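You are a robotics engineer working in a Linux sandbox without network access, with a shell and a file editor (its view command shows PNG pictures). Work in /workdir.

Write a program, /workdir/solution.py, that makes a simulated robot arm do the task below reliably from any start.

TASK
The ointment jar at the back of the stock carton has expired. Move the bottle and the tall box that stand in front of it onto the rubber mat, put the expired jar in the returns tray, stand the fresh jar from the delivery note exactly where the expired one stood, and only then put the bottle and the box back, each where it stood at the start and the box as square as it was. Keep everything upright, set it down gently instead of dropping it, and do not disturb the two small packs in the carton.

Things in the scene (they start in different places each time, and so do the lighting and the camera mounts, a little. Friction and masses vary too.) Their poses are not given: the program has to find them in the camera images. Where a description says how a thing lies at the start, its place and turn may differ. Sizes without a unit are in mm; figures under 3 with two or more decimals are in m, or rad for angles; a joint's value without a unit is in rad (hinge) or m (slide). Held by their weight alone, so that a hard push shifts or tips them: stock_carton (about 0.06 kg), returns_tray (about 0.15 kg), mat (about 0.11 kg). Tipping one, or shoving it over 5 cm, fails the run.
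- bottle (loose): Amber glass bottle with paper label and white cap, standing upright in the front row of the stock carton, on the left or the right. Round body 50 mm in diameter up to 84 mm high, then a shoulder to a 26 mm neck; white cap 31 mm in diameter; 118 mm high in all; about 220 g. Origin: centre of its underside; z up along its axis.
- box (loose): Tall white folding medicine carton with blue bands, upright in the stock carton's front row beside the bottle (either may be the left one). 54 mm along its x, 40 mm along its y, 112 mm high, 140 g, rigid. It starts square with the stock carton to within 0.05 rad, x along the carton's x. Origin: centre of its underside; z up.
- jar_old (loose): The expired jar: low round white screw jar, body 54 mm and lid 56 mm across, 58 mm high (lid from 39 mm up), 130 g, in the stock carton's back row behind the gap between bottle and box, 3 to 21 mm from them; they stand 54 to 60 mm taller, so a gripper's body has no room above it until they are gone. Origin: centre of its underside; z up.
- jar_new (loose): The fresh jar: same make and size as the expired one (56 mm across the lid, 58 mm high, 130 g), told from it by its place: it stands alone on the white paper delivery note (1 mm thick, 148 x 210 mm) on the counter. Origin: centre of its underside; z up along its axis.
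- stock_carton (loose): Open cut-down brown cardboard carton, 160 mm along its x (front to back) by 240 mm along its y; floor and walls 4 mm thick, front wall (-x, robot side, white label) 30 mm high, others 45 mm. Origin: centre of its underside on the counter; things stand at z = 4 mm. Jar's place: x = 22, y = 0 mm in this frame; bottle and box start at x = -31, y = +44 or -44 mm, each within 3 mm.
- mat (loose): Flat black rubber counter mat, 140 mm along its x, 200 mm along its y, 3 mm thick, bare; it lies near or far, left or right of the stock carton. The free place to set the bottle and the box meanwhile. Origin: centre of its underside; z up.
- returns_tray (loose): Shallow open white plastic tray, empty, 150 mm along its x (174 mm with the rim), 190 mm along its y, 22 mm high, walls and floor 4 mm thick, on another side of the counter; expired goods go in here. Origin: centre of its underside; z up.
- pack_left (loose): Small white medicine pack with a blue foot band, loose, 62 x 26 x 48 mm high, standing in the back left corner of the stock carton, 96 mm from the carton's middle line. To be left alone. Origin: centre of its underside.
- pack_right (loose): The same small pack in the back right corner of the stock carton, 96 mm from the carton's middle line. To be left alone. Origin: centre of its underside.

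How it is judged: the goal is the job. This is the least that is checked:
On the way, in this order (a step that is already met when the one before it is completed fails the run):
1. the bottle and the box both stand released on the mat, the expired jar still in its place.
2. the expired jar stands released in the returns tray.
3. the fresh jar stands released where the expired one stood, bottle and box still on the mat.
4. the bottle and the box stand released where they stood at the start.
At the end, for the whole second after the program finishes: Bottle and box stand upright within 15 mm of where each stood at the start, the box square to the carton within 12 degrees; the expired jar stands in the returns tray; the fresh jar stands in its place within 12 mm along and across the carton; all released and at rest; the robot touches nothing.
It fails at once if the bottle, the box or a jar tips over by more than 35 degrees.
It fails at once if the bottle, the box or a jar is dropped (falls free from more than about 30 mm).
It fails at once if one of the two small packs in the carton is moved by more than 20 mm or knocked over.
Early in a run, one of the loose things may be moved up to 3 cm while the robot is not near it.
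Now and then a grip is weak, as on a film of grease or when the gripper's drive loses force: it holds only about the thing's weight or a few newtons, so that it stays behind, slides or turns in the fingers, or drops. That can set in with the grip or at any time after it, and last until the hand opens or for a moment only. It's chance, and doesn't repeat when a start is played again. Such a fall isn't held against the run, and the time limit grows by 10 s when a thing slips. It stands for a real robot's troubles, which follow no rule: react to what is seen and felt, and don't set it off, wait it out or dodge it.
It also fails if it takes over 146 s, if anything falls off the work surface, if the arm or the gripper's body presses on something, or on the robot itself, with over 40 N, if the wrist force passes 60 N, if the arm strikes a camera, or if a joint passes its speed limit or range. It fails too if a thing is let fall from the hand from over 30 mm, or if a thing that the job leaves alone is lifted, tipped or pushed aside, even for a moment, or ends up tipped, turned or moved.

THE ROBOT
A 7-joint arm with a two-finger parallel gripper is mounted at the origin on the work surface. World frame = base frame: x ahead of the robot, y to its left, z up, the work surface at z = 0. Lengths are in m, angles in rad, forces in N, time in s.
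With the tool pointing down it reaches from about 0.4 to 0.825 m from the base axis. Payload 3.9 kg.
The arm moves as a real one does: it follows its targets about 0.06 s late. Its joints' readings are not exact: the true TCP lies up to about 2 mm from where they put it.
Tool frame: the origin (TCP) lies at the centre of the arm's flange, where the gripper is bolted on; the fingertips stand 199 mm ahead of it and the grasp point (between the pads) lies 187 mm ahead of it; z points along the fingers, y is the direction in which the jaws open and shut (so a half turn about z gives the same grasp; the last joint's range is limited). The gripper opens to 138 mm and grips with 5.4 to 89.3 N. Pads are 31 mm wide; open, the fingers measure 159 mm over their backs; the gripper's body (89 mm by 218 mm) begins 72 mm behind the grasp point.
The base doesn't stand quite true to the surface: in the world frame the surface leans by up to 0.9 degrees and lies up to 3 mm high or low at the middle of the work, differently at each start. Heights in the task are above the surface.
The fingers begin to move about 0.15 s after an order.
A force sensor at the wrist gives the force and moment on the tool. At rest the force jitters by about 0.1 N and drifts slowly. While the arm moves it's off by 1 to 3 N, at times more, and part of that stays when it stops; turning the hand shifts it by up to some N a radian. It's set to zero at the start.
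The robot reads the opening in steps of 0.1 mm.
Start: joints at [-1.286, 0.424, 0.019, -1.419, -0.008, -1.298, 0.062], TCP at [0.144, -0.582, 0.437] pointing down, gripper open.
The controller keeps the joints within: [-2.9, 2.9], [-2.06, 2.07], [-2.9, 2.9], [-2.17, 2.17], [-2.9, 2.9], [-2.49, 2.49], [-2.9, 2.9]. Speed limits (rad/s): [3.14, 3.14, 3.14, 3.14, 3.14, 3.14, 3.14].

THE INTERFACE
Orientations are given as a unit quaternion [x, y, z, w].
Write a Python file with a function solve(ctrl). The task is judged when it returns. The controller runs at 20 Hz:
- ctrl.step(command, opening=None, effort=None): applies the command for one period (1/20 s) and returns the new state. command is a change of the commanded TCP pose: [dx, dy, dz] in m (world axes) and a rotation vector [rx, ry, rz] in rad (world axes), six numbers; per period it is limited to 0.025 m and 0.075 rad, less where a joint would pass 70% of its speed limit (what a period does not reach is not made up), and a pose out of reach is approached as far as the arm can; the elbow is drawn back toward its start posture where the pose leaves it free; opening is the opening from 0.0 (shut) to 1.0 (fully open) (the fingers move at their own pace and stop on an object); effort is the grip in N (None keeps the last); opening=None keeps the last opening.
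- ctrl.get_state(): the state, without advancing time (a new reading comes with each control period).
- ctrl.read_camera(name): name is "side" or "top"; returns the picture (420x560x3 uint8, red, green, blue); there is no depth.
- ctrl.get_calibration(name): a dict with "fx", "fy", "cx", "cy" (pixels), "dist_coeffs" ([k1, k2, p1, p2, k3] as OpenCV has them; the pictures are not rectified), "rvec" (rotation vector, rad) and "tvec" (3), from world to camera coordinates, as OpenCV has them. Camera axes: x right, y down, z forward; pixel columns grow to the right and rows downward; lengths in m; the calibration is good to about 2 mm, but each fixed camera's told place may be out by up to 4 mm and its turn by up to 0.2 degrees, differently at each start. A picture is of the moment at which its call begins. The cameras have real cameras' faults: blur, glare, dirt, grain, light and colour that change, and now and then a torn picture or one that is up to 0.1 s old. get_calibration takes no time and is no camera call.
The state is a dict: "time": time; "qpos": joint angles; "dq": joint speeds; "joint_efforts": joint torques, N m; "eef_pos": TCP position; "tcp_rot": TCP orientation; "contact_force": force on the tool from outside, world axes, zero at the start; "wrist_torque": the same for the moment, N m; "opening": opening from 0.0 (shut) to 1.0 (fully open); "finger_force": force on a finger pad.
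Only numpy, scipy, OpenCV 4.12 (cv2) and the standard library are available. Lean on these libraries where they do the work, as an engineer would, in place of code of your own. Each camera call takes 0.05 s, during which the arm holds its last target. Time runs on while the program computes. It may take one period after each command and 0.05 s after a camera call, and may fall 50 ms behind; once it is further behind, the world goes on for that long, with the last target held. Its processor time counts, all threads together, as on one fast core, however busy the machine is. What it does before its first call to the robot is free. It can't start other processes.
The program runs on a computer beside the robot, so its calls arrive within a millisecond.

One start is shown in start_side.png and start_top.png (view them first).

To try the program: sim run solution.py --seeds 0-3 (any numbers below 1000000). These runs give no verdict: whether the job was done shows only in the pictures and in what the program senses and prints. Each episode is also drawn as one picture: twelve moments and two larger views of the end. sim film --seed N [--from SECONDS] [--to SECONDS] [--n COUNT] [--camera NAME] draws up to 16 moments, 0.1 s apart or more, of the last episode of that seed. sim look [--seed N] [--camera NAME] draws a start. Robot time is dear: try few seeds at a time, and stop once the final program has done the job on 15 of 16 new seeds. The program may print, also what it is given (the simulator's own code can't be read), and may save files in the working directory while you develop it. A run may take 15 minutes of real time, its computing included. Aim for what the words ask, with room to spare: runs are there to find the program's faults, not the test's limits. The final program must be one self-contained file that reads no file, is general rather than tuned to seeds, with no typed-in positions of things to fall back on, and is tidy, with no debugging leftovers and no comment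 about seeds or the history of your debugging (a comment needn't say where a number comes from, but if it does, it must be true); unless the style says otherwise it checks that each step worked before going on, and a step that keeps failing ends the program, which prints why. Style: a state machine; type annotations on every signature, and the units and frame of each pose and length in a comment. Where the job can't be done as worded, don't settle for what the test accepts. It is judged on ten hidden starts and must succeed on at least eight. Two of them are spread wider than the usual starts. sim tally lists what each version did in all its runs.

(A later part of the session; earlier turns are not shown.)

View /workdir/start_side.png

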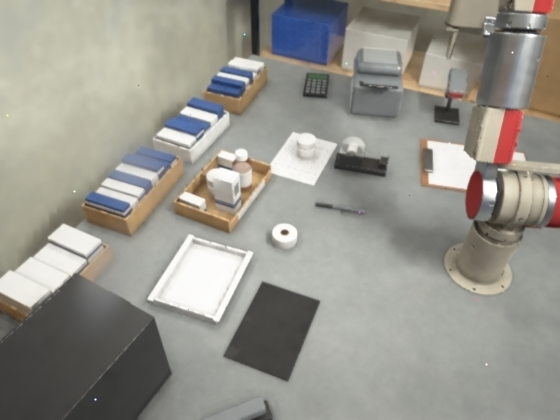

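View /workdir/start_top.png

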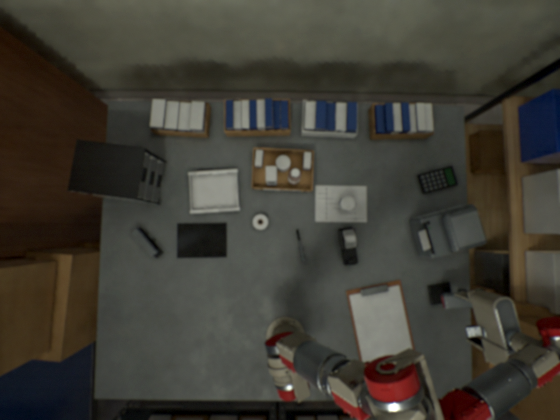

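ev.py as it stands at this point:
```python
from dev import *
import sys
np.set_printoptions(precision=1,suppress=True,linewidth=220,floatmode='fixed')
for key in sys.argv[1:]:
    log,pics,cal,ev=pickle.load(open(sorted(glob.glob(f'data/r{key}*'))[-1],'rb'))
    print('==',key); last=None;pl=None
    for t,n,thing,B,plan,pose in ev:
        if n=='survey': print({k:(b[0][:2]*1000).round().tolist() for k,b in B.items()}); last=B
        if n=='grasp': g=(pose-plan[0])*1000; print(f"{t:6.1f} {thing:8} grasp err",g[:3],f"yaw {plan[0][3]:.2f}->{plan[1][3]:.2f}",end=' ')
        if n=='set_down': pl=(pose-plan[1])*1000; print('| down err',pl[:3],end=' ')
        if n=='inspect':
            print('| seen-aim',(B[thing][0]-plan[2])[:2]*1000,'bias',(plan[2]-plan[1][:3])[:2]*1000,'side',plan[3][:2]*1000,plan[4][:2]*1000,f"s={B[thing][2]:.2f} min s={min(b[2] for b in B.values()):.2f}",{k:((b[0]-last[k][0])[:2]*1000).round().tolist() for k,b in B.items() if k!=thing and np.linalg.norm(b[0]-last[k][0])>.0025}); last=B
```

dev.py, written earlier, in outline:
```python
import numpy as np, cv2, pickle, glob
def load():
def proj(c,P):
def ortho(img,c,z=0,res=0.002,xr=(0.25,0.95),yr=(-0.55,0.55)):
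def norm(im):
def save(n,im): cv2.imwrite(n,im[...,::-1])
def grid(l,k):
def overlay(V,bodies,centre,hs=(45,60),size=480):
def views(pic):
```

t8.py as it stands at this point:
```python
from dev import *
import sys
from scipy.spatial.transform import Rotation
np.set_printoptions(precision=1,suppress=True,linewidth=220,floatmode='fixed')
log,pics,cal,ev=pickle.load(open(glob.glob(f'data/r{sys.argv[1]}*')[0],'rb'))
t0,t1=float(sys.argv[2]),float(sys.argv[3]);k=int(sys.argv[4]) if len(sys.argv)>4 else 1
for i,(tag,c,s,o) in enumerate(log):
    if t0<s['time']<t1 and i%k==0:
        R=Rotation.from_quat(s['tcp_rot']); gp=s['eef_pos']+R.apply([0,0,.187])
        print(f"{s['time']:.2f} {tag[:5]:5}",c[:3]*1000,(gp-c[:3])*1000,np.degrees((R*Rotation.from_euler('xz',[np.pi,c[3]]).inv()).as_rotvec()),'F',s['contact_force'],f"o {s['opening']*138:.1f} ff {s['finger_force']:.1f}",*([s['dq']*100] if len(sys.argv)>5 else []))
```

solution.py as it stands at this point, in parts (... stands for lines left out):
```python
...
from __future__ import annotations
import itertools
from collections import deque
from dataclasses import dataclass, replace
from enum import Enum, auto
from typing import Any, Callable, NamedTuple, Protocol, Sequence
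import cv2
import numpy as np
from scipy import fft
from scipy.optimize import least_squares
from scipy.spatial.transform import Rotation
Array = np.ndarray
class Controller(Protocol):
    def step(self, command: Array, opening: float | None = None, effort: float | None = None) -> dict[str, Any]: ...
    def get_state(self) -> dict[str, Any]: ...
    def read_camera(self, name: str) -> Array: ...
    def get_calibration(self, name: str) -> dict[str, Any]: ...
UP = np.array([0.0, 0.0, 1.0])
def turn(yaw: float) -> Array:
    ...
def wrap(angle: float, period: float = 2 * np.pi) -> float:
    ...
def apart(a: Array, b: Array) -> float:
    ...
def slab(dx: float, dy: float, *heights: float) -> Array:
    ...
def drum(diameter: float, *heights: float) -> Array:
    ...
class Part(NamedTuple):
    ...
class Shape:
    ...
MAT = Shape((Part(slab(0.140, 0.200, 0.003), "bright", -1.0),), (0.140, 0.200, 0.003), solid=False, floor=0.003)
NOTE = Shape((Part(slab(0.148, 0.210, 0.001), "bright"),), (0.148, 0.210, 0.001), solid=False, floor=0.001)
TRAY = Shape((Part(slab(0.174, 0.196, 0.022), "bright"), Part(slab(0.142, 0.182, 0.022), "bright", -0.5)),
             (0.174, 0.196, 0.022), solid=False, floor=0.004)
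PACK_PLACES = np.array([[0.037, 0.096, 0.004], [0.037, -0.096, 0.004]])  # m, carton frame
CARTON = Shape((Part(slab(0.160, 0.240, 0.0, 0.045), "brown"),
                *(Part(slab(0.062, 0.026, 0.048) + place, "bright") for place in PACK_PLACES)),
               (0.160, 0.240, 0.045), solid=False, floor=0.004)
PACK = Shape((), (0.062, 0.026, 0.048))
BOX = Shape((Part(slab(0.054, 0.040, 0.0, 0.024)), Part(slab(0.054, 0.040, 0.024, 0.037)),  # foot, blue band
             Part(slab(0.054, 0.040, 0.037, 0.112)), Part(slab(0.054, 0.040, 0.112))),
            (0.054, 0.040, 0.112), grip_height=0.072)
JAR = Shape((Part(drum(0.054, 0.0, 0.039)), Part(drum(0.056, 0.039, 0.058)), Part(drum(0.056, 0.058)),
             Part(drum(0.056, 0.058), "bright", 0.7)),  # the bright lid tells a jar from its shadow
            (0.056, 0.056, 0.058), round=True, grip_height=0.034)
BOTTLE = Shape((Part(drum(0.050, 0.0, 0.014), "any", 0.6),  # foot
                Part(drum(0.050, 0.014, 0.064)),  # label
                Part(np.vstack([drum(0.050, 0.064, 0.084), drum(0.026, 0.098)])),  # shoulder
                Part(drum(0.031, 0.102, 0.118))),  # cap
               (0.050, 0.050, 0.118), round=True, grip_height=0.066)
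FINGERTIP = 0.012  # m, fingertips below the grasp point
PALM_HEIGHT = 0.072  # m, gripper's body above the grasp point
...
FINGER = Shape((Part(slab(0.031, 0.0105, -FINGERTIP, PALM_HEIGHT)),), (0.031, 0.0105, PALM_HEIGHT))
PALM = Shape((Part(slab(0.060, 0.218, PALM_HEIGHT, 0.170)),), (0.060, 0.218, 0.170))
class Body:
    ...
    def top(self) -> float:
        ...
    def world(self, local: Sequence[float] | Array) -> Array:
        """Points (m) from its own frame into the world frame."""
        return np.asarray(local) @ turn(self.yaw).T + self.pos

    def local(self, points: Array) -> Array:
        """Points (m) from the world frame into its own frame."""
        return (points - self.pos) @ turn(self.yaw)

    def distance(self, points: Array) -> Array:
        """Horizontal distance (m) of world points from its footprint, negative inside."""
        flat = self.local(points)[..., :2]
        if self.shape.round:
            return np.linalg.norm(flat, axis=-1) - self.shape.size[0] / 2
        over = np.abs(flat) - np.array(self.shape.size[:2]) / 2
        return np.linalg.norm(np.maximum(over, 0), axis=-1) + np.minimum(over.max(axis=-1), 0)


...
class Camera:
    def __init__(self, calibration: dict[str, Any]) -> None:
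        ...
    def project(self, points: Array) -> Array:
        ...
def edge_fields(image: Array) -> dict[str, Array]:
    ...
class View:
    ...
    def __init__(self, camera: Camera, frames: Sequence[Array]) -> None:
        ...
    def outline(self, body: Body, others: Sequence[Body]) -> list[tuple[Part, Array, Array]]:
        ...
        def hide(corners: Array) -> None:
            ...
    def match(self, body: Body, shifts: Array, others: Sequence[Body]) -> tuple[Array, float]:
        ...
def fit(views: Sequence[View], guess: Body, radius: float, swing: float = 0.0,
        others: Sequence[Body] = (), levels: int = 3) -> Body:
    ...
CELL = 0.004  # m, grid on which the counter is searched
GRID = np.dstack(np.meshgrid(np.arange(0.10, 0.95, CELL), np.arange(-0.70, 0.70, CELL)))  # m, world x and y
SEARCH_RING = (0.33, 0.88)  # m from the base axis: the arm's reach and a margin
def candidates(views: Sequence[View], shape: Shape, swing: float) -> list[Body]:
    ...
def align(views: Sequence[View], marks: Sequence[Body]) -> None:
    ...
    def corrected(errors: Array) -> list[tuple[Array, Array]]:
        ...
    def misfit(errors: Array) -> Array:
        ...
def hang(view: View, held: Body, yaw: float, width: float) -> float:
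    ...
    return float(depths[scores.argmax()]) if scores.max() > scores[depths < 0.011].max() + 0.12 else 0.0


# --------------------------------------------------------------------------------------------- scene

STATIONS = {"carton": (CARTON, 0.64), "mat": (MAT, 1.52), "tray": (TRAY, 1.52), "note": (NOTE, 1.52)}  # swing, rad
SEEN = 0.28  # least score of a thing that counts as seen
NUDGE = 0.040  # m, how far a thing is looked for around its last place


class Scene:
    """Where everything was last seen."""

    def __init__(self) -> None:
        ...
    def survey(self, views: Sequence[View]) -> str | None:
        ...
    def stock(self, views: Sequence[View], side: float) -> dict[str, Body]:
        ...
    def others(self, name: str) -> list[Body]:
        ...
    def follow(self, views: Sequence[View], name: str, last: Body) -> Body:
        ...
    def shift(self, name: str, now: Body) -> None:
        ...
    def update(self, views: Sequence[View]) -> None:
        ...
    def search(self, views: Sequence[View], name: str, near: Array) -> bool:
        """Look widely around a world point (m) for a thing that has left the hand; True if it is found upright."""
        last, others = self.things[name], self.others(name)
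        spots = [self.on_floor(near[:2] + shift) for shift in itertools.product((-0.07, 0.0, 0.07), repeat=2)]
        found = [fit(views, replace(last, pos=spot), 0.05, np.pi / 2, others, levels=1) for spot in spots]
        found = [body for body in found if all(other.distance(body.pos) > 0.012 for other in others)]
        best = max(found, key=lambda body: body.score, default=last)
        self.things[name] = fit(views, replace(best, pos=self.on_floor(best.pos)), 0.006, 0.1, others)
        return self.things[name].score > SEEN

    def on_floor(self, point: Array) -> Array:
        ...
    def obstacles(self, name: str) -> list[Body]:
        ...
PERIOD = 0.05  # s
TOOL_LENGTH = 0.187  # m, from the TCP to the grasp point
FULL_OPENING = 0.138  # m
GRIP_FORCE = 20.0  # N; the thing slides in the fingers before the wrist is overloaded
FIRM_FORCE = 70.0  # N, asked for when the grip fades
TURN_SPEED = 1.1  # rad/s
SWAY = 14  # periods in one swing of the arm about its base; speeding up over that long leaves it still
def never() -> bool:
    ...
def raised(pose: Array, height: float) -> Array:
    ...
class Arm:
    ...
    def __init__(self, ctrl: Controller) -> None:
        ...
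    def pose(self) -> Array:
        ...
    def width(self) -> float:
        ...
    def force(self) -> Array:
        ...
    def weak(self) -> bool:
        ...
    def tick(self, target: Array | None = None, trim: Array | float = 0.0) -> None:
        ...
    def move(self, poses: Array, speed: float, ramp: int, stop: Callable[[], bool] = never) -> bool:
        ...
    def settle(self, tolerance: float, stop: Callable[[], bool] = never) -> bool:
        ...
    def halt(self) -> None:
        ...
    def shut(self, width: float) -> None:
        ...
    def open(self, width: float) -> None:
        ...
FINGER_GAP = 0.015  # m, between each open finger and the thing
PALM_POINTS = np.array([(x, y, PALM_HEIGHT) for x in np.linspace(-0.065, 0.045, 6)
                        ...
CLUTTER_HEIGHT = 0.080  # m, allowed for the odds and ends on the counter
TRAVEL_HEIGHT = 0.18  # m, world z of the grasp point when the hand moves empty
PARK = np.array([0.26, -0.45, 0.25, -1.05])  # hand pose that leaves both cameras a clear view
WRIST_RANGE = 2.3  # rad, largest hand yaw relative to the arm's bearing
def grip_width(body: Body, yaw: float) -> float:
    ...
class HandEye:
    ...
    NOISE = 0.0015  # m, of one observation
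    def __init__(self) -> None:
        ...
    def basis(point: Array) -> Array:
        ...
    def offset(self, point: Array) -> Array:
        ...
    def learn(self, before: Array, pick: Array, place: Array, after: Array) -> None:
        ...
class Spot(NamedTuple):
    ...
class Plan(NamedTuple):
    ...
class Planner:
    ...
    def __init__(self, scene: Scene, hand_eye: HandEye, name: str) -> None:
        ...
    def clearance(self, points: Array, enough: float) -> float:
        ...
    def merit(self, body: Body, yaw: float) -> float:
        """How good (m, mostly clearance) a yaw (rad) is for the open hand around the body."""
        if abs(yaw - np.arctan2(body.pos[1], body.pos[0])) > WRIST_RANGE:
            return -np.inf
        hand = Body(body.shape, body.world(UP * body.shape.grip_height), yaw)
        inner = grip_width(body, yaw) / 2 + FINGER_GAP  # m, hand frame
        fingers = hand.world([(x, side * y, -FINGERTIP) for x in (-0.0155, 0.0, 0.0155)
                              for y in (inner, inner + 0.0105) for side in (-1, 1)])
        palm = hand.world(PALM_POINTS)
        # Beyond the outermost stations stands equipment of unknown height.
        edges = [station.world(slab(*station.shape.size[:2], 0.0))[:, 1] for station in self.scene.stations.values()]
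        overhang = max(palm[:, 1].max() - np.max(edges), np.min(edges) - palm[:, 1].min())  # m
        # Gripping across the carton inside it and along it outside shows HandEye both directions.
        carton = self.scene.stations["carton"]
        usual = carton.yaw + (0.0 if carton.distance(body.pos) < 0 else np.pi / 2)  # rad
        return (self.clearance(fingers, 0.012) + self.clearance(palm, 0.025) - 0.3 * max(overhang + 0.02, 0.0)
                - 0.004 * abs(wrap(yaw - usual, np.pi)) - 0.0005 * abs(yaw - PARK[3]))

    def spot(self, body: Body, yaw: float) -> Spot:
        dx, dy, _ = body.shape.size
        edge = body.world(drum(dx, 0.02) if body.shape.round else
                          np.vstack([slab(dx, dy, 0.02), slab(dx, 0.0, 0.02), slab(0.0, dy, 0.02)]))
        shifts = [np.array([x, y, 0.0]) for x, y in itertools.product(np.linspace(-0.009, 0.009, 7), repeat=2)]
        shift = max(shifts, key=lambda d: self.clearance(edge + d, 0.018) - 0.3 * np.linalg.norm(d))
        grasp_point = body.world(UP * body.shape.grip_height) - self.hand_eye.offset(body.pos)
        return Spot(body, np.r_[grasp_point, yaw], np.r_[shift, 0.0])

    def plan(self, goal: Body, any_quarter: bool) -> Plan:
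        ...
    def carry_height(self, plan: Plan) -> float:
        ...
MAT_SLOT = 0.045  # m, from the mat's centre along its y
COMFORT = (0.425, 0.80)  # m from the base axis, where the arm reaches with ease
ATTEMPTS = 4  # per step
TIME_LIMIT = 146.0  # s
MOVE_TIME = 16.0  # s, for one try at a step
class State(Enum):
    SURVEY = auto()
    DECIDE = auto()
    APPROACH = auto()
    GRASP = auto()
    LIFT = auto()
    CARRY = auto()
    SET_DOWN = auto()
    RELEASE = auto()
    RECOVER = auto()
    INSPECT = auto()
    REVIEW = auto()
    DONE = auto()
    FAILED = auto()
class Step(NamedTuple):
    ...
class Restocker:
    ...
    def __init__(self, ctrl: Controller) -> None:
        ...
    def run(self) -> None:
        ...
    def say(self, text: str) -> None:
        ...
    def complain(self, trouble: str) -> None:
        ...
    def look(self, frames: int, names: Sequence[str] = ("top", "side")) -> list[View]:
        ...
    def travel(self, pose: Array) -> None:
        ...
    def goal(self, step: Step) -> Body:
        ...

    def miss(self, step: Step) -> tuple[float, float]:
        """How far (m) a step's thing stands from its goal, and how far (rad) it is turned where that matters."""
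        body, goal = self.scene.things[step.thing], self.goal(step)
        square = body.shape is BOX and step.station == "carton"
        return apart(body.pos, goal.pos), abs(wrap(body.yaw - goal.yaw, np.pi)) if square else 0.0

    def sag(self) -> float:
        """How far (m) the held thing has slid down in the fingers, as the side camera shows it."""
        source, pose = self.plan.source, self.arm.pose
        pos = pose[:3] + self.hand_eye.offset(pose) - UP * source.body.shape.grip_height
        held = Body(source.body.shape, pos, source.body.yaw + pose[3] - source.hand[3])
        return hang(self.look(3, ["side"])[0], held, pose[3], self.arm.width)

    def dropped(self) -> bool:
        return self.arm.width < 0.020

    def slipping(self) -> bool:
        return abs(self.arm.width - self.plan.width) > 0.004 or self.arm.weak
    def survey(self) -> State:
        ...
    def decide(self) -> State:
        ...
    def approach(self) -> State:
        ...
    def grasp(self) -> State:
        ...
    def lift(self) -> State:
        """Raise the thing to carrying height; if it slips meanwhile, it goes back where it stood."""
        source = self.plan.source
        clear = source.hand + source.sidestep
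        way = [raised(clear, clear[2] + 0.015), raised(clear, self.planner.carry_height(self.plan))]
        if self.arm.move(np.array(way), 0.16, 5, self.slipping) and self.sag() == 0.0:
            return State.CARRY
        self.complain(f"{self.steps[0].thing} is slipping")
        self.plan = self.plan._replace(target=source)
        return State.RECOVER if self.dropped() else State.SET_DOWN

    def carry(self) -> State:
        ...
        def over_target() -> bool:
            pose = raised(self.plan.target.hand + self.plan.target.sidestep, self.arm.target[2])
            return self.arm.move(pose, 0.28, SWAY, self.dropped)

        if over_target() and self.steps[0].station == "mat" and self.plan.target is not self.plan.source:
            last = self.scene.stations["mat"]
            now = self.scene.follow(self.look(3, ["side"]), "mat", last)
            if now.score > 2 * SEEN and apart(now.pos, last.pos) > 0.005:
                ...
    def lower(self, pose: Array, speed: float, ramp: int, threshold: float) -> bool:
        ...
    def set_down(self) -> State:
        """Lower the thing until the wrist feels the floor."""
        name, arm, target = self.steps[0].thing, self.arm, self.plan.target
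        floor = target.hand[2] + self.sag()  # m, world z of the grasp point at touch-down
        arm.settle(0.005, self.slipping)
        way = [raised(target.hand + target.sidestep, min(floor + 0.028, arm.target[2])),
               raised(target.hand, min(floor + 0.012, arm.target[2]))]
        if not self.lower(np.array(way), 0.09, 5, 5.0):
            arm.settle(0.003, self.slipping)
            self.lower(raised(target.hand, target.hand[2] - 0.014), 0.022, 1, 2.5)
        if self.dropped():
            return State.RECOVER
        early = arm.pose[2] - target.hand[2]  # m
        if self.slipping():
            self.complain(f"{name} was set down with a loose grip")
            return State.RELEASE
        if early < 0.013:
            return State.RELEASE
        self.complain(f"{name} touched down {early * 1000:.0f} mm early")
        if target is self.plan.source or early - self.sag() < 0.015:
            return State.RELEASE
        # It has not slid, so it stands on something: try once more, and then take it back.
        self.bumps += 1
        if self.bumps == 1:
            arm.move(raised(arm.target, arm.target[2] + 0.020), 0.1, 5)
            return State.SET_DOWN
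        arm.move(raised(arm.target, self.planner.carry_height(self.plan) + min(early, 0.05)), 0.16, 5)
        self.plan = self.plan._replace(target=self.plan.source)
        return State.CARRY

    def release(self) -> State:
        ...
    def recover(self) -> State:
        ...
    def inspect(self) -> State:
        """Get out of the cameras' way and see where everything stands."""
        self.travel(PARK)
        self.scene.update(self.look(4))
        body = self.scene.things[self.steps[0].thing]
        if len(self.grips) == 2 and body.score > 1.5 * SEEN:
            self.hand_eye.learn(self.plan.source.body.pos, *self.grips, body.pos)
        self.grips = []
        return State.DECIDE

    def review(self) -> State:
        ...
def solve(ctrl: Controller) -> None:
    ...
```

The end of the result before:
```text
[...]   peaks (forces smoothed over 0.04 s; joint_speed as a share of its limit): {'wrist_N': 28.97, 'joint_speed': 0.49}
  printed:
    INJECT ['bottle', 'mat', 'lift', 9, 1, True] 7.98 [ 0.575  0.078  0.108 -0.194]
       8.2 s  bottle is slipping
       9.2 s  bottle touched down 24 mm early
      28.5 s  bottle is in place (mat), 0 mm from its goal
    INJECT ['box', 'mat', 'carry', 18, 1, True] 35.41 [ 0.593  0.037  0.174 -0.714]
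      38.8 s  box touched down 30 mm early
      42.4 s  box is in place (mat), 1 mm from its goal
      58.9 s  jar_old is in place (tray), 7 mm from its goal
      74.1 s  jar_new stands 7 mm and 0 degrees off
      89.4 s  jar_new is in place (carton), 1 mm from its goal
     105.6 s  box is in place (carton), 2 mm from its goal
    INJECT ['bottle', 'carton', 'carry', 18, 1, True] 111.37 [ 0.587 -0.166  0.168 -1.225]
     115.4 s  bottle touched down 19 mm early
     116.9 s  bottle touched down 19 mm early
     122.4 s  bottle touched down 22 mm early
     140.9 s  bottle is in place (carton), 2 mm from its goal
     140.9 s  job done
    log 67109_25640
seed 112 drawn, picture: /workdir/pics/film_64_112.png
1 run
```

```bash
cd /workdir; sim film --seed 110 --from 24.5 --to 26.2 --n 8 --camera side;  sim film --seed 111 --from 107.2 --to 134 --n 16 --camera side; python3 ev.py 48272 | tail -5; sim tally
```

View /workdir/pics/film_62_110.png

View /workdir/pics/film_63_111.png

```text
picture: /workdir/pics/part_0_110.png
picture: /workdir/pics/part_1_111.png
  75.7 jar_new  grasp err [-0.9 -1.4 -0.4] yaw -1.51->0.06 | down err [1.4 0.5 1.3] | seen-aim [1.2 1.8] bias [ 1.8 -4.3] side [0.0 0.0] [0.0 0.0] s=1.04 min s=0.72 {}
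  89.5 bottle   grasp err [-0.2  0.1 -1.5] yaw -1.51->0.06 | down err [ 2.2 -0.2 -3.4] | seen-aim [ 3.0 -2.3] bias [ 2.8 -3.5] side [0.0 0.0] [-3.0  0.0] s=0.65 min s=0.65 {}
 105.4 box      grasp err [ 0.4 -0.1 -2.4] yaw -1.48->0.05  116.7 box      grasp err [1.9 0.5 0.3] yaw -1.15->1.62 | down err [ 0.8 -0.0  0.6] | seen-aim [-6.0 11.0] bias [ 3.4 -4.7] side [9.0 3.0] [0.0 0.0] s=0.29 min s=0.29 {'bottle': [1.0, 11.0], 'jar_new': [1.0, 3.0]}
 131.3 box      grasp err [ 1.7  2.4 53.6] yaw -0.13->0.05 | seen-aim [-6.7 16.6] bias [ 3.4 -4.4] side [ 9.0 -9.0] [ 3.0 -3.0] s=0.31 min s=0.31 {'bottle': [-3.0, 15.0]}
 137.6 box      grasp err [ 2.1  9.7 48.0] yaw -0.13->0.05 | seen-aim [-6.5 20.0] bias [ 3.4 -4.4] side [ 6.0 -6.0] [ 3.0 -3.0] s=0.31 min s=0.31 {}
version 1, grab.py: 38 runs, on seeds 0-37; peak wrist force 3 N, highest fall 0 mm, largest shift of a thing to be left alone 0 mm
version 2, exp1.py: 1 runs, on seeds 0; peak wrist force 22 N, highest fall 0 mm, largest shift of a thing to be left alone 553 mm
version 3, wrap.py: 4 runs, on seeds 0-3; peak wrist force 11 N, highest fall 0 mm, largest shift of a thing to be left alone 280 mm
version 4, exp2.py: 1 runs, on seeds 1; peak wrist force 4 N, highest fall 0 mm, largest shift of a thing to be left alone 0 mm
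version 5, wrap.py: 4 runs, on seeds 1-4; peak wrist force 8 N, highest fall 0 mm, largest shift of a thing to be left alone 271 mm
version 6, exp3.py: 1 runs, on seeds 4; peak wrist force 14 N, highest fall 0 mm, largest shift of a thing to be left alone 0 mm
version 7, wrap.py: 12 runs, on seeds 1,5-7,100-107; peak wrist force 15 N, highest fall 0 mm, largest shift of a thing to be left alone 7 mm
version 8, inj_a.py: 1 runs, on seeds 110; peak wrist force 9 N, highest fall 77 mm, largest shift of a thing to be left alone 425 mm
version 9, inj_b.py: 1 runs, on seeds 111; peak wrist force 13 N, highest fall 76 mm, largest shift of a thing to be left alone 121 mm
version 10, inj_c.py: 1 runs, on seeds 112; peak wrist force 29 N, highest fall 7 mm, largest shift of a thing to be left alone 2 mm
The program as it stands hasn't run.
```

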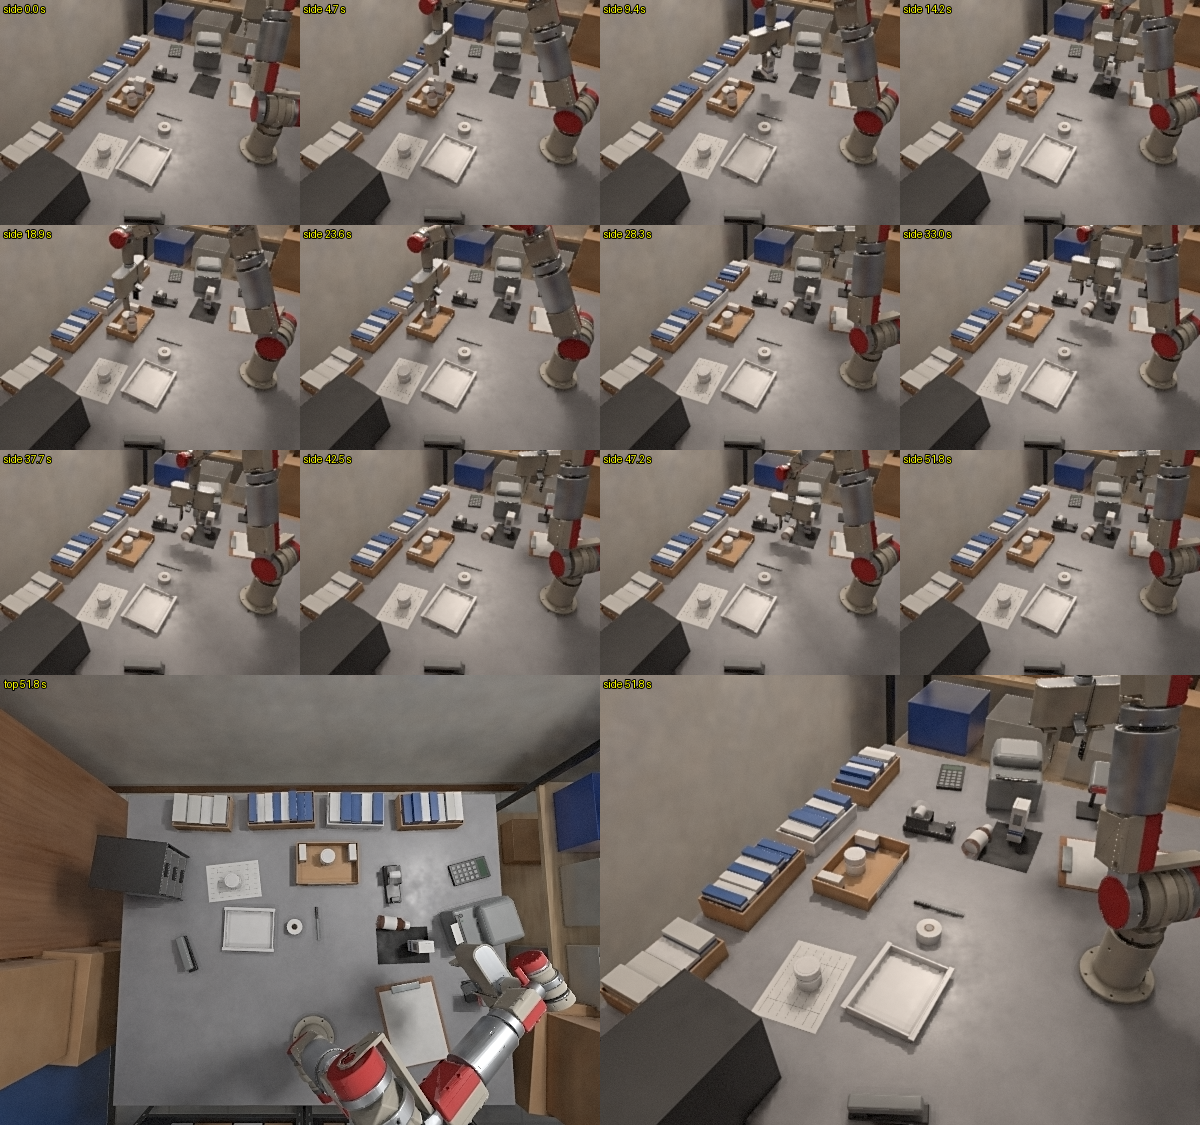

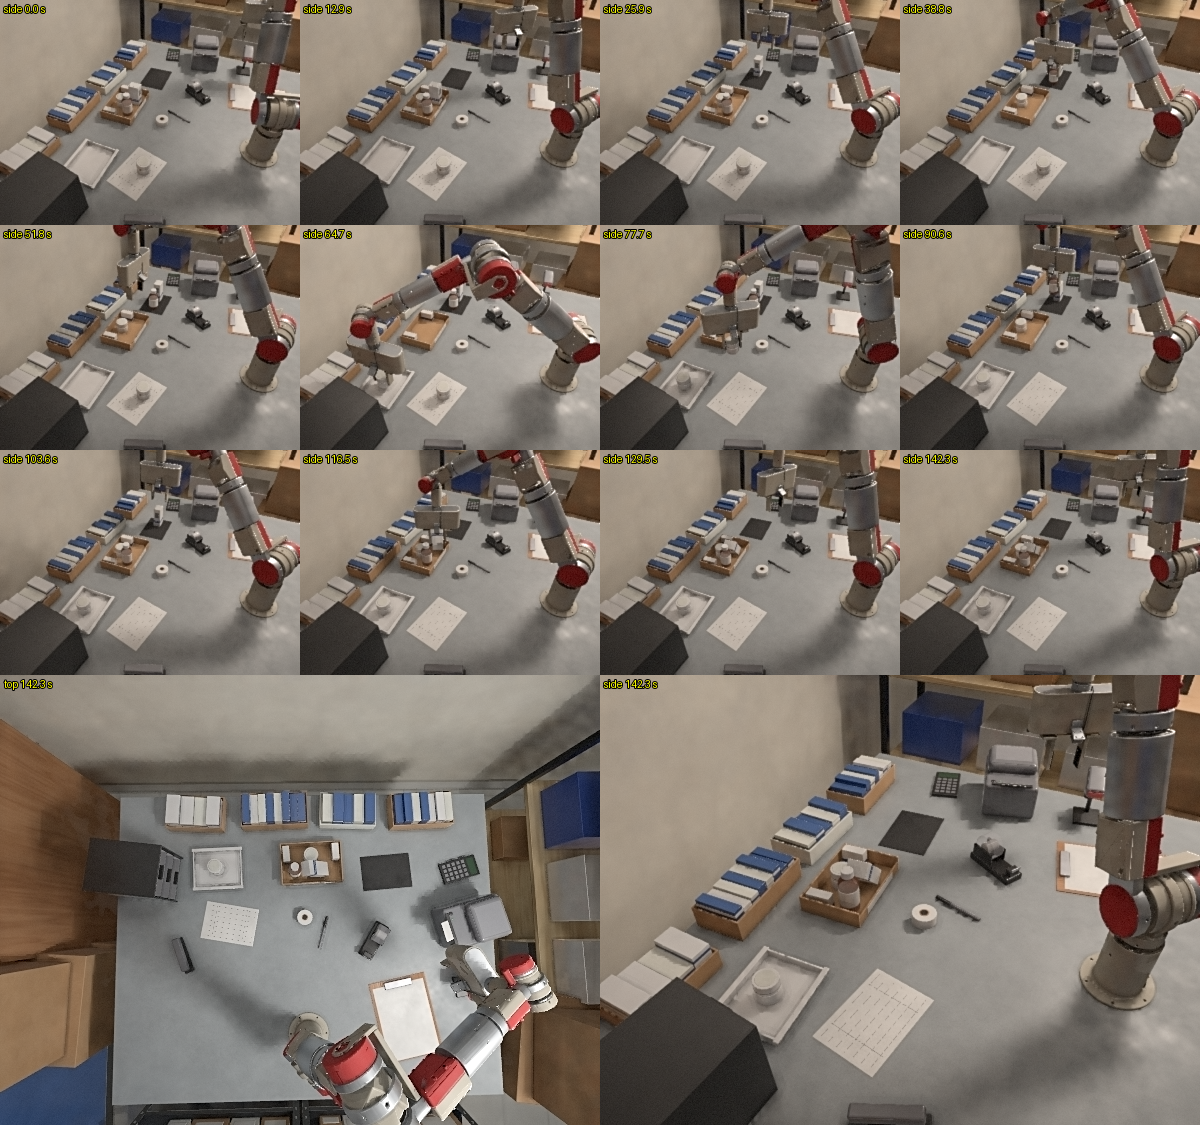

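```bash
cd /workdir; python3 - <<'E'
s=open('solution.py').read()
def rep(a,b):
    global s
    assert s.count(a)==1,a
    s=s.replace(a,b)
rep('''        dx, dy, _ = body.shape.size
        edge = body.world(drum(dx, 0.02) if body.shape.round else
                          np.vstack([slab(dx, dy, 0.02), slab(dx, 0.0, 0.02), slab(0.0, dy, 0.02)]))
''','''        """The hand pose, with this yaw (rad), and the sidestep for the body's place."""
        edge = body.rim() + 0.02 * UP
''')
rep('''    def distance(self''','''    def rim(self) -> Array:
        """Points (m, world frame) around the edge of its underside."""
        dx, dy, _ = self.shape.size
        if self.shape.round:
            return self.world(drum(dx, 0.0))
        return self.world(np.vstack([slab(dx, dy, 0.0), slab(dx, 0.0, 0.0), slab(0.0, dy, 0.0)]))

    def distance(self''')
rep("[station.world(slab(*station.shape.size[:2], 0.0))[:, 1] for","[station.rim()[:, 1] for")
rep('''    def sag(self) -> float:
        """How far (m) the held thing has slid down in the fingers, as the side camera shows it."""
        source, pose = self.plan.source, self.arm.pose
        pos = pose[:3] + self.hand_eye.offset(pose) - UP * source.body.shape.grip_height
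        held = Body(source.body.shape, pos, source.body.yaw + pose[3] - source.hand[3])
        return hang(self.look(3, ["side"])[0], held, pose[3], self.arm.width)
''','''    def held(self) -> Body:
        """Where the thing in the hand is if it has not slid."""
        source, pose = self.plan.source, self.arm.pose
        pos = pose[:3] + self.hand_eye.offset(pose) - UP * source.body.shape.grip_height
        return Body(source.body.shape, pos, source.body.yaw + pose[3] - source.hand[3])

    def sag(self) -> float:
        """How far (m) the thing has slid down in the fingers, as the side camera shows it."""
        return hang(self.look(3, ["side"])[0], self.held(), self.arm.pose[3], self.arm.width)
''')
rep('''        if target is self.plan.source or early - self.sag() < 0.015:
            return State.RELEASE
        # It has not slid, so it stands on something: try once more, and then take it back.
''','''        nothing_under = self.planner.clearance(self.held().rim(), 0.012) == 0.012
        if target is self.plan.source or nothing_under or early - self.sag() < 0.015:
            return State.RELEASE
        # It may stand on a neighbour: try once more, and then take it back.
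''')
rep("self.slipping) and self.sag() == 0.0:","self.slipping) and (self.attempts > 2 or self.sag() == 0.0):")
rep("return self.things[name].score > SEEN","return self.things[name].score > SURE")
rep("body.score > 1.5 * SEEN","body.score > SURE")
rep("now.score > 2 * SEEN","now.score > SURE")
rep("NUDGE = 0.040","SURE = 0.45  # least score of a thing that is beyond doubt\nNUDGE = 0.040")
open('solution.py','w').write(s)
E
cat > t18.py <<'E'
from dev import *
from solution import *
import time
rng=np.random.default_rng(0)
SH=dict(bottle=BOTTLE,box=BOX,jar_old=JAR,jar_new=JAR)
for key in '50629 48272 67109'.split():
    log,pics,cal,ev=run(key)
    for p in pics:
        if p[1] not in('inspect','recover'): continue
        e=min((e for e in ev if e[1]==p[1] and e[0]>p[0]),key=lambda e:e[0]-p[0]); n=e[2]
        sc=Scene(); sc.stations={k:Body(STATIONS[k][0],*e[3][k]) for k in STATIONS}; sc.things={k:Body(SH[k],*e[3][k]) for k in SH}
        b=sc.things[n]; sc.things[n]=replace(b,yaw=b.yaw+rng.uniform(-1,1)); t=time.process_time()
        ok=sc.search(views(p),n,b.pos+np.r_[rng.uniform(-.06,.06,2),0]); f=sc.things[n]
        print(key,round(p[0]),p[1],n,ok,f"{apart(f.pos,b.pos)*1000:.0f} mm yaw {wrap(f.yaw-b.yaw,np.pi) if n=='box' else 0:.2f} s {f.score:.2f} (was {b.score:.2f}) t {time.process_time()-t:.1f}")
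E
python3 t18.py
```

```text
50629 16 inspect box True 0 mm yaw 0.00 s 0.85 (was 0.85) t 4.9
50629 27 recover bottle False 0 mm yaw 0.00 s 0.30 (was 0.31) t 0.2
50629 35 inspect bottle False 0 mm yaw 0.00 s 0.30 (was 0.30) t 0.2
50629 42 inspect bottle False 0 mm yaw 0.00 s 0.30 (was 0.30) t 0.2
50629 49 inspect bottle False 1 mm yaw 0.00 s 0.29 (was 0.30) t 0.2
48272 13 inspect box True 0 mm yaw -0.01 s 0.75 (was 0.75) t 4.5
48272 27 inspect box True 1 mm yaw 0.02 s 0.73 (was 0.73) t 4.6
48272 42 inspect bottle True 0 mm yaw 0.00 s 0.72 (was 0.72) t 0.2
48272 53 inspect jar_old True 0 mm yaw 0.00 s 1.04 (was 1.04) t 0.2
48272 70 inspect jar_old True 0 mm yaw 0.00 s 0.75 (was 0.74) t 0.3
48272 85 inspect jar_new True 1 mm yaw 0.00 s 1.03 (was 1.04) t 0.2
48272 101 inspect bottle True 0 mm yaw 0.00 s 0.65 (was 0.65) t 0.2
48272 110 recover box True 4 mm yaw 0.04 s 0.60 (was 0.59) t 3.8
48272 128 inspect box False 51 mm yaw 0.14 s 0.30 (was 0.29) t 4.5
48272 134 inspect box False 2 mm yaw 0.16 s 0.34 (was 0.31) t 4.5
48272 140 inspect box False 1 mm yaw 0.05 s 0.32 (was 0.31) t 4.4
67109 13 inspect bottle False 0 mm yaw 0.00 s 0.42 (was 0.42) t 0.2
67109 28 inspect bottle True 0 mm yaw 0.00 s 0.76 (was 0.76) t 0.2
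67109 42 inspect box True 0 mm yaw 0.01 s 0.85 (was 0.85) t 4.1
67109 58 inspect jar_old True 0 mm yaw 0.00 s 0.55 (was 0.56) t 0.2
67109 73 inspect jar_new True 0 mm yaw 0.00 s 1.07 (was 1.07) t 0.2
67109 88 inspect jar_new True 0 mm yaw 0.00 s 1.06 (was 1.06) t 0.2
67109 105 inspect box True 1 mm yaw -0.02 s 0.68 (was 0.68) t 5.0
67109 125 inspect bottle True 1 mm yaw 0.00 s 0.76 (was 0.76) t 0.3
67109 140 inspect bottle True 0 mm yaw 0.00 s 0.46 (was 0.46) t 0.2
```

```bash
cd /workdir; sim film --seed 111 --from 111 --to 126 --n 16 --camera side; python3 t8.py 48272 115 125.5 3 | cut -c1-125; cat > t19.py <<'E'
from dev import *
from solution import *
SH=dict(bottle=BOTTLE,box=BOX,jar_old=JAR,jar_new=JAR)
log,pics,cal,ev=run('48272'); L=[]
for p in pics:
    if p[1] in('inspect','recover') and 100<p[0]<130:
        e=min((e for e in ev if e[1]==p[1] and e[0]>p[0]),key=lambda e:e[0]-p[0])
        B=[Body(SH[k],*e[3][k]) for k in('bottle','box','jar_new')]; c=Body(CARTON,*e[3]['carton'])
        print(p[0],[(c.local(b.pos).round(3).tolist(),round(b.yaw,2)) for b in B],c.yaw)
        L+=overlay(views(p),B,c.pos+[0,0,.04])
save('z.png',grid(L,2).transpose(0,1,2))
E
python3 t19.py
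```

View /workdir/z.png

```text
picture: /workdir/pics/part_2_111.png
115.08 grasp [623.7 -88.1 170.8] [ 2.0 -6.5  3.9] [-0.2 -0.2 -0.5] F [-0.1 -1.6  2.0] o 84.0 ff 0.0
115.23 grasp [623.7 -88.1 154.0] [ 3.2 -2.4  1.9] [-0.1 -0.4 -0.2] F [ 0.2 -0.7 -0.0] o 84.0 ff 0.0
115.38 grasp [623.7 -88.1 136.7] [ 0.1 -0.9  0.7] [-0.0  0.1 -0.1] F [-0.3 -0.8 -0.7] o 84.0 ff 0.0
115.53 grasp [623.7 -88.1 119.3] [ 0.4 -0.5  0.4] [-0.0  0.0 -0.0] F [ 1.0 -1.0  1.2] o 84.0 ff 0.0
115.68 grasp [623.7 -88.1 102.0] [ 0.5 -0.4  0.3] [-0.0 -0.0 -0.0] F [-0.6 -0.6  0.4] o 84.0 ff 0.0
115.83 grasp [623.7 -88.1  85.2] [ 0.4 -0.3  0.1] [-0.0  0.0 -0.0] F [-0.0 -0.9  0.2] o 84.0 ff 0.0
115.98 grasp [623.7 -88.1  76.6] [ 0.3 -0.3  0.0] [-0.0  0.0 -0.0] F [ 0.1 -0.0 -0.2] o 84.0 ff 0.0
116.13 grasp [623.7 -88.1  76.0] [ 0.7 -0.5  0.3] [-0.0 -0.1 -0.0] F [ 0.3 -0.6  0.4] o 84.0 ff 0.0
116.28 grasp [623.7 -88.1  76.0] [ 0.6 -0.4  0.3] [-0.0 -0.1 -0.0] F [-0.1 -0.3  0.2] o 84.0 ff 0.0
116.43 grasp [623.7 -88.1  76.0] [ 0.4 -0.4  0.3] [-0.0 -0.0 -0.0] F [-0.1 -0.4  0.3] o 71.9 ff 0.0
116.58 grasp [623.7 -88.1  76.0] [ 0.4 -0.4  0.3] [-0.0 -0.1 -0.0] F [-0.0  0.1  0.9] o 57.0 ff 0.4
116.73 grasp [623.7 -88.1  76.0] [1.9 0.5 0.3] [-0.0 -0.3 -0.2] F [ 0.0 -0.2 -0.2] o 52.8 ff 19.9
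116.88 lift  [625.2 -87.5  78.6] [-1.5  0.2 -1.9] [0.0 0.1 0.2] F [-0.4 -0.2 -1.7] o 52.8 ff 19.9
117.03 lift  [630.5 -85.8  92.9] [-4.0 -1.7 -6.4] [ 0.0  0.7 -0.2] F [-0.1 -0.6 -2.5] o 52.8 ff 19.9
117.18 lift  [632.7 -85.1 115.0] [-1.6 -3.0 -7.3] [-0.0  0.5 -0.2] F [-0.9 -1.3 -1.7] o 52.8 ff 19.9
117.33 lift  [632.7 -85.1 137.8] [-1.5 -3.4 -7.3] [-0.1  0.5 -0.3] F [-0.5 -0.2 -1.0] o 52.8 ff 19.9
117.48 lift  [632.7 -85.1 159.8] [-1.1 -2.8 -7.0] [-0.1  0.4 -0.2] F [ 0.0 -0.8 -1.0] o 52.8 ff 19.9
117.63 lift  [632.7 -85.1 171.2] [ 0.2 -1.1 -3.3] [-0.1  0.1 -0.1] F [-0.1 -0.4 -0.2] o 52.8 ff 19.9
117.93 carry [632.7 -85.0 172.0] [ 0.2 -0.0 -0.9] [ 0.0  0.0 -0.1] F [-0.2 -0.4 -1.4] o 52.8 ff 19.9
118.08 carry [632.7 -84.9 172.0] [1.0 0.2 0.2] [ 0.1 -0.1 -0.1] F [ 0.1 -0.5 -1.1] o 52.8 ff 19.9
118.23 carry [632.6 -84.5 172.0] [ 2.2 -0.1  1.5] [ 0.1 -0.2 -0.1] F [-0.4 -0.8 -1.5] o 52.8 ff 19.9
118.38 carry [632.6 -84.1 172.0] [ 3.5 -0.3  3.3] [ 0.1 -0.3 -0.2] F [ 0.4 -0.4 -1.4] o 52.8 ff 19.9
118.53 carry [632.6 -83.4 172.0] [ 3.9 -0.5  4.3] [ 0.1 -0.3 -0.3] F [ 0.2 -0.1 -0.9] o 52.8 ff 19.9
118.68 carry [632.6 -82.7 172.0] [ 3.0 -0.5  4.2] [ 0.1 -0.2 -0.3] F [-0.0  0.4 -1.3] o 52.8 ff 19.9
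118.83 carry [632.5 -82.0 172.0] [ 3.0 -0.6  4.2] [ 0.1 -0.2 -0.3] F [-0.7 -0.6 -0.9] o 52.8 ff 19.9
118.98 carry [632.5 -81.3 172.0] [ 3.0 -0.6  4.2] [ 0.1 -0.2 -0.2] F [ 0.0 -0.4 -1.2] o 52.8 ff 19.9
119.13 carry [632.5 -80.6 172.0] [ 3.1 -0.7  4.3] [ 0.1 -0.2 -0.2] F [-0.5 -0.0 -1.0] o 52.8 ff 19.9
119.28 carry [632.4 -79.9 172.0] [ 3.1 -0.9  4.3] [ 0.1 -0.2 -0.2] F [-0.1 -0.5 -1.6] o 52.8 ff 19.9
119.43 carry [632.4 -79.2 172.0] [ 2.8 -2.7  4.2] [ 0.0 -0.2 -0.2] F [-0.0  0.5 -1.6] o 52.8 ff 19.9
119.58 carry [632.3 -78.5 172.0] [ 1.6 -8.1  4.2] [-0.3 -0.1 -0.6] F [-0.9 -1.2 -1.2] o 52.8 ff 19.9
119.73 carry [632.3 -77.8 172.0] [ 1.8 -7.1  4.1] [-0.2 -0.1 -0.6] F [-0.5 -0.0 -1.3] o 52.8 ff 19.9
119.88 carry [632.3 -77.1 172.0] [ 1.7 -7.4  4.1] [-0.2 -0.1 -0.6] F [-0.3 -0.4 -1.4] o 52.8 ff 19.9
120.03 carry [632.2 -76.4 172.0] [ 1.7 -7.5  4.1] [-0.2 -0.1 -0.6] F [-0.8  0.0 -1.1] o 52.8 ff 19.9
120.18 carry [632.2 -75.7 172.0] [ 1.6 -7.5  4.0] [-0.2 -0.1 -0.6] F [-0.5 -0.1 -1.2] o 52.8 ff 19.9
120.33 carry [632.2 -75.1 172.0] [ 1.6 -7.6  4.0] [-0.2 -0.1 -0.6] F [-1.0 -0.4 -1.6] o 52.8 ff 19.9
120.48 carry [632.1 -74.4 172.0] [ 1.6 -7.7  4.0] [-0.2 -0.1 -0.7] F [-0.6 -0.6 -1.9] o 52.8 ff 19.9
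120.63 carry [632.1 -73.9 172.0] [ 1.6 -7.7  3.9] [-0.2 -0.1 -0.7] F [-0.4 -0.6 -1.3] o 52.8 ff 19.9
120.78 carry [632.1 -73.5 172.0] [ 1.6 -8.1  4.0] [-0.2 -0.1 -0.6] F [-0.8 -1.3 -1.6] o 52.8 ff 19.9
120.93 carry [632.1 -73.3 172.0] [ 1.4 -6.7  3.8] [-0.3 -0.0 -0.3] F [-0.5 -0.4 -1.4] o 52.8 ff 19.9
121.23 set_d [632.1 -73.2 172.0] [ 1.7 -2.0  2.0] [-0.0 -0.2 -0.1] F [-0.6  0.2 -1.5] o 52.8 ff 19.9
121.38 set_d [632.1 -73.2 172.0] [ 0.3 -0.9  1.2] [-0.0 -0.0 -0.0] F [-0.9 -0.2 -1.2] o 52.8 ff 19.9
121.53 set_d [632.1 -73.2 170.2] [-0.2 -0.3  2.2] [-0.0 -0.1  0.0] F [-0.7 -0.4 -1.5] o 52.8 ff 19.9
121.68 set_d [632.1 -73.2 160.9] [ 1.9 -0.2  4.6] [-0.1 -0.5 -0.0] F [ 0.8 -0.6 -0.6] o 52.8 ff 19.9
121.83 set_d [632.1 -73.2 147.7] [ 0.7 -0.1  2.1] [-0.0 -0.1 -0.0] F [-0.7 -0.9 -0.1] o 52.8 ff 19.9
121.98 set_d [632.1 -73.2 134.4] [ 0.4 -0.1  0.8] [ 0.0 -0.0 -0.0] F [-0.9 -0.1 -0.8] o 52.8 ff 19.9
122.13 set_d [632.1 -73.2 121.2] [ 0.5 -0.5  0.5] [ 0.0  0.0 -0.0] F [-0.5 -0.6 -0.1] o 52.8 ff 20.0
122.28 set_d [632.1 -73.2 107.9] [ 0.4 -0.3  0.2] [ 0.0  0.0 -0.0] F [-0.7 -1.1 -1.2] o 52.8 ff 19.9
122.43 set_d [632.1 -73.2  95.1] [ 0.2 -0.2  0.0] [ 0.0  0.1 -0.0] F [-0.5 -1.2 -0.8] o 52.8 ff 20.0
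122.58 set_d [632.1 -73.2  88.4] [ 0.2 -0.5  0.1] [ 0.0  0.1 -0.0] F [-0.6 -1.3 -0.5] o 52.8 ff 20.0
122.73 set_d [632.1 -73.2  88.0] [-0.4 -0.2 -0.1] [ 0.0  0.1 -0.0] F [-0.5 -1.4 -0.1] o 52.8 ff 20.0
122.88 set_d [632.1 -73.2  86.4] [-0.8  0.2 -0.4] [ 0.1  0.1 -0.0] F [-0.8 -1.1 -0.6] o 52.8 ff 20.0
123.03 set_d [632.1 -73.2  83.1] [-0.5  0.0 -0.2] [0.0 0.1 0.0] F [-0.7 -1.4 -0.3] o 52.8 ff 20.0
123.18 set_d [632.1 -73.2  79.9] [ 0.1 -0.1  0.1] [ 0.0  0.1 -0.0] F [-0.7 -1.1 -0.1] o 52.8 ff 20.0
123.33 set_d [632.1 -73.2  76.6] [0.6 0.0 0.5] [ 0.1  0.0 -0.0] F [-0.5 -0.4  2.0] o 52.8 ff 20.0
123.48 relea [632.1 -73.2  76.8] [ 0.6  0.0 -0.1] [ 0.0 -0.0 -0.1] F [-0.4 -0.9  6.1] o 52.8 ff 20.0
123.63 relea [632.1 -73.2  76.8] [ 0.6  0.5 -1.2] [ 0.1 -0.1 -0.2] F [-0.9 -1.0 -0.8] o 58.7 ff 0.0
123.78 relea [632.1 -73.2  76.8] [-0.1  5.4 -1.6] [0.3 0.1 0.3] F [-0.9 -1.6  0.4] o 82.3 ff 0.5
123.93 inspe [632.1 -73.2  79.4] [-1.5  6.9 -2.9] [0.3 0.4 0.3] F [-0.6 -0.5 -0.3] o 83.9 ff 0.0
124.08 inspe [632.1 -73.2  92.9] [-1.4  4.3 -6.2] [0.2 0.6 0.2] F [-0.4 -0.5 -0.7] o 84.0 ff 0.0
124.23 inspe [632.1 -73.2 118.1] [-0.3 -0.2 -3.9] [ 0.1  0.3 -0.2] F [-1.8 -0.7 -1.2] o 84.0 ff 0.0
124.38 inspe [632.1 -73.2 148.4] [ 0.0 -2.4 -3.0] [ 0.1  0.2 -0.3] F [-0.1 -0.1  1.2] o 84.0 ff 0.0
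124.53 inspe [632.1 -73.2 169.7] [ 0.4 -1.3 -2.3] [ 0.1  0.1 -0.2] F [-0.4 -1.1  1.6] o 84.0 ff 0.0
124.68 inspe [632.1 -73.2 179.4] [ 0.3 -1.3 -1.1] [ 0.1  0.1 -0.2] F [-0.8 -0.7  1.1] o 84.0 ff 0.0
124.83 inspe [631.5 -74.8 180.2] [ 0.1  0.6 -0.9] [0.1 0.1 0.1] F [-0.6 -0.3  0.0] o 84.0 ff 0.0
124.98 inspe [628.3 -83.4 181.3] [1.8 5.7 0.3] [ 0.1 -0.0  0.5] F [-0.9 -0.1  0.0] o 84.0 ff 0.0
125.13 inspe [622.0 -99.1 183.3] [4.8 4.8 2.5] [ 0.0 -0.4  0.6] F [0.1 0.2 0.6] o 84.0 ff 0.0
125.28 inspe [ 612.3 -121.7  186.2] [5.2 1.4 3.4] [-0.1 -0.5  0.3] F [ 0.3 -0.3  0.2] o 84.0 ff 0.0
125.43 inspe [ 598.7 -150.9  190.0] [6.0 2.5 3.4] [-0.1 -0.6  0.5] F [-0.0  0.2  0.5] o 84.0 ff 0.0
100.7833 [([-0.027, 0.038, 0.004], np.float64(0.06)), ([-0.054, -0.348, 0.003], np.float64(4.8)), ([0.025, -0.001, 0.004], np.float64(0.06))] 0.06499999999999963
110.1833 [([-0.027, 0.039, 0.004], np.float64(0.06)), ([-0.044, -0.062, 0.004], np.float64(3.56)), ([0.025, -0.0, 0.004], np.float64(0.06))] 0.06499999999999963
127.8333 [([-0.025, 0.05, 0.004], np.float64(0.06)), ([-0.04, -0.037, 0.004], np.float64(-0.13)), ([0.026, 0.002, 0.004], np.float64(0.06))] 0.06499999999999963
```

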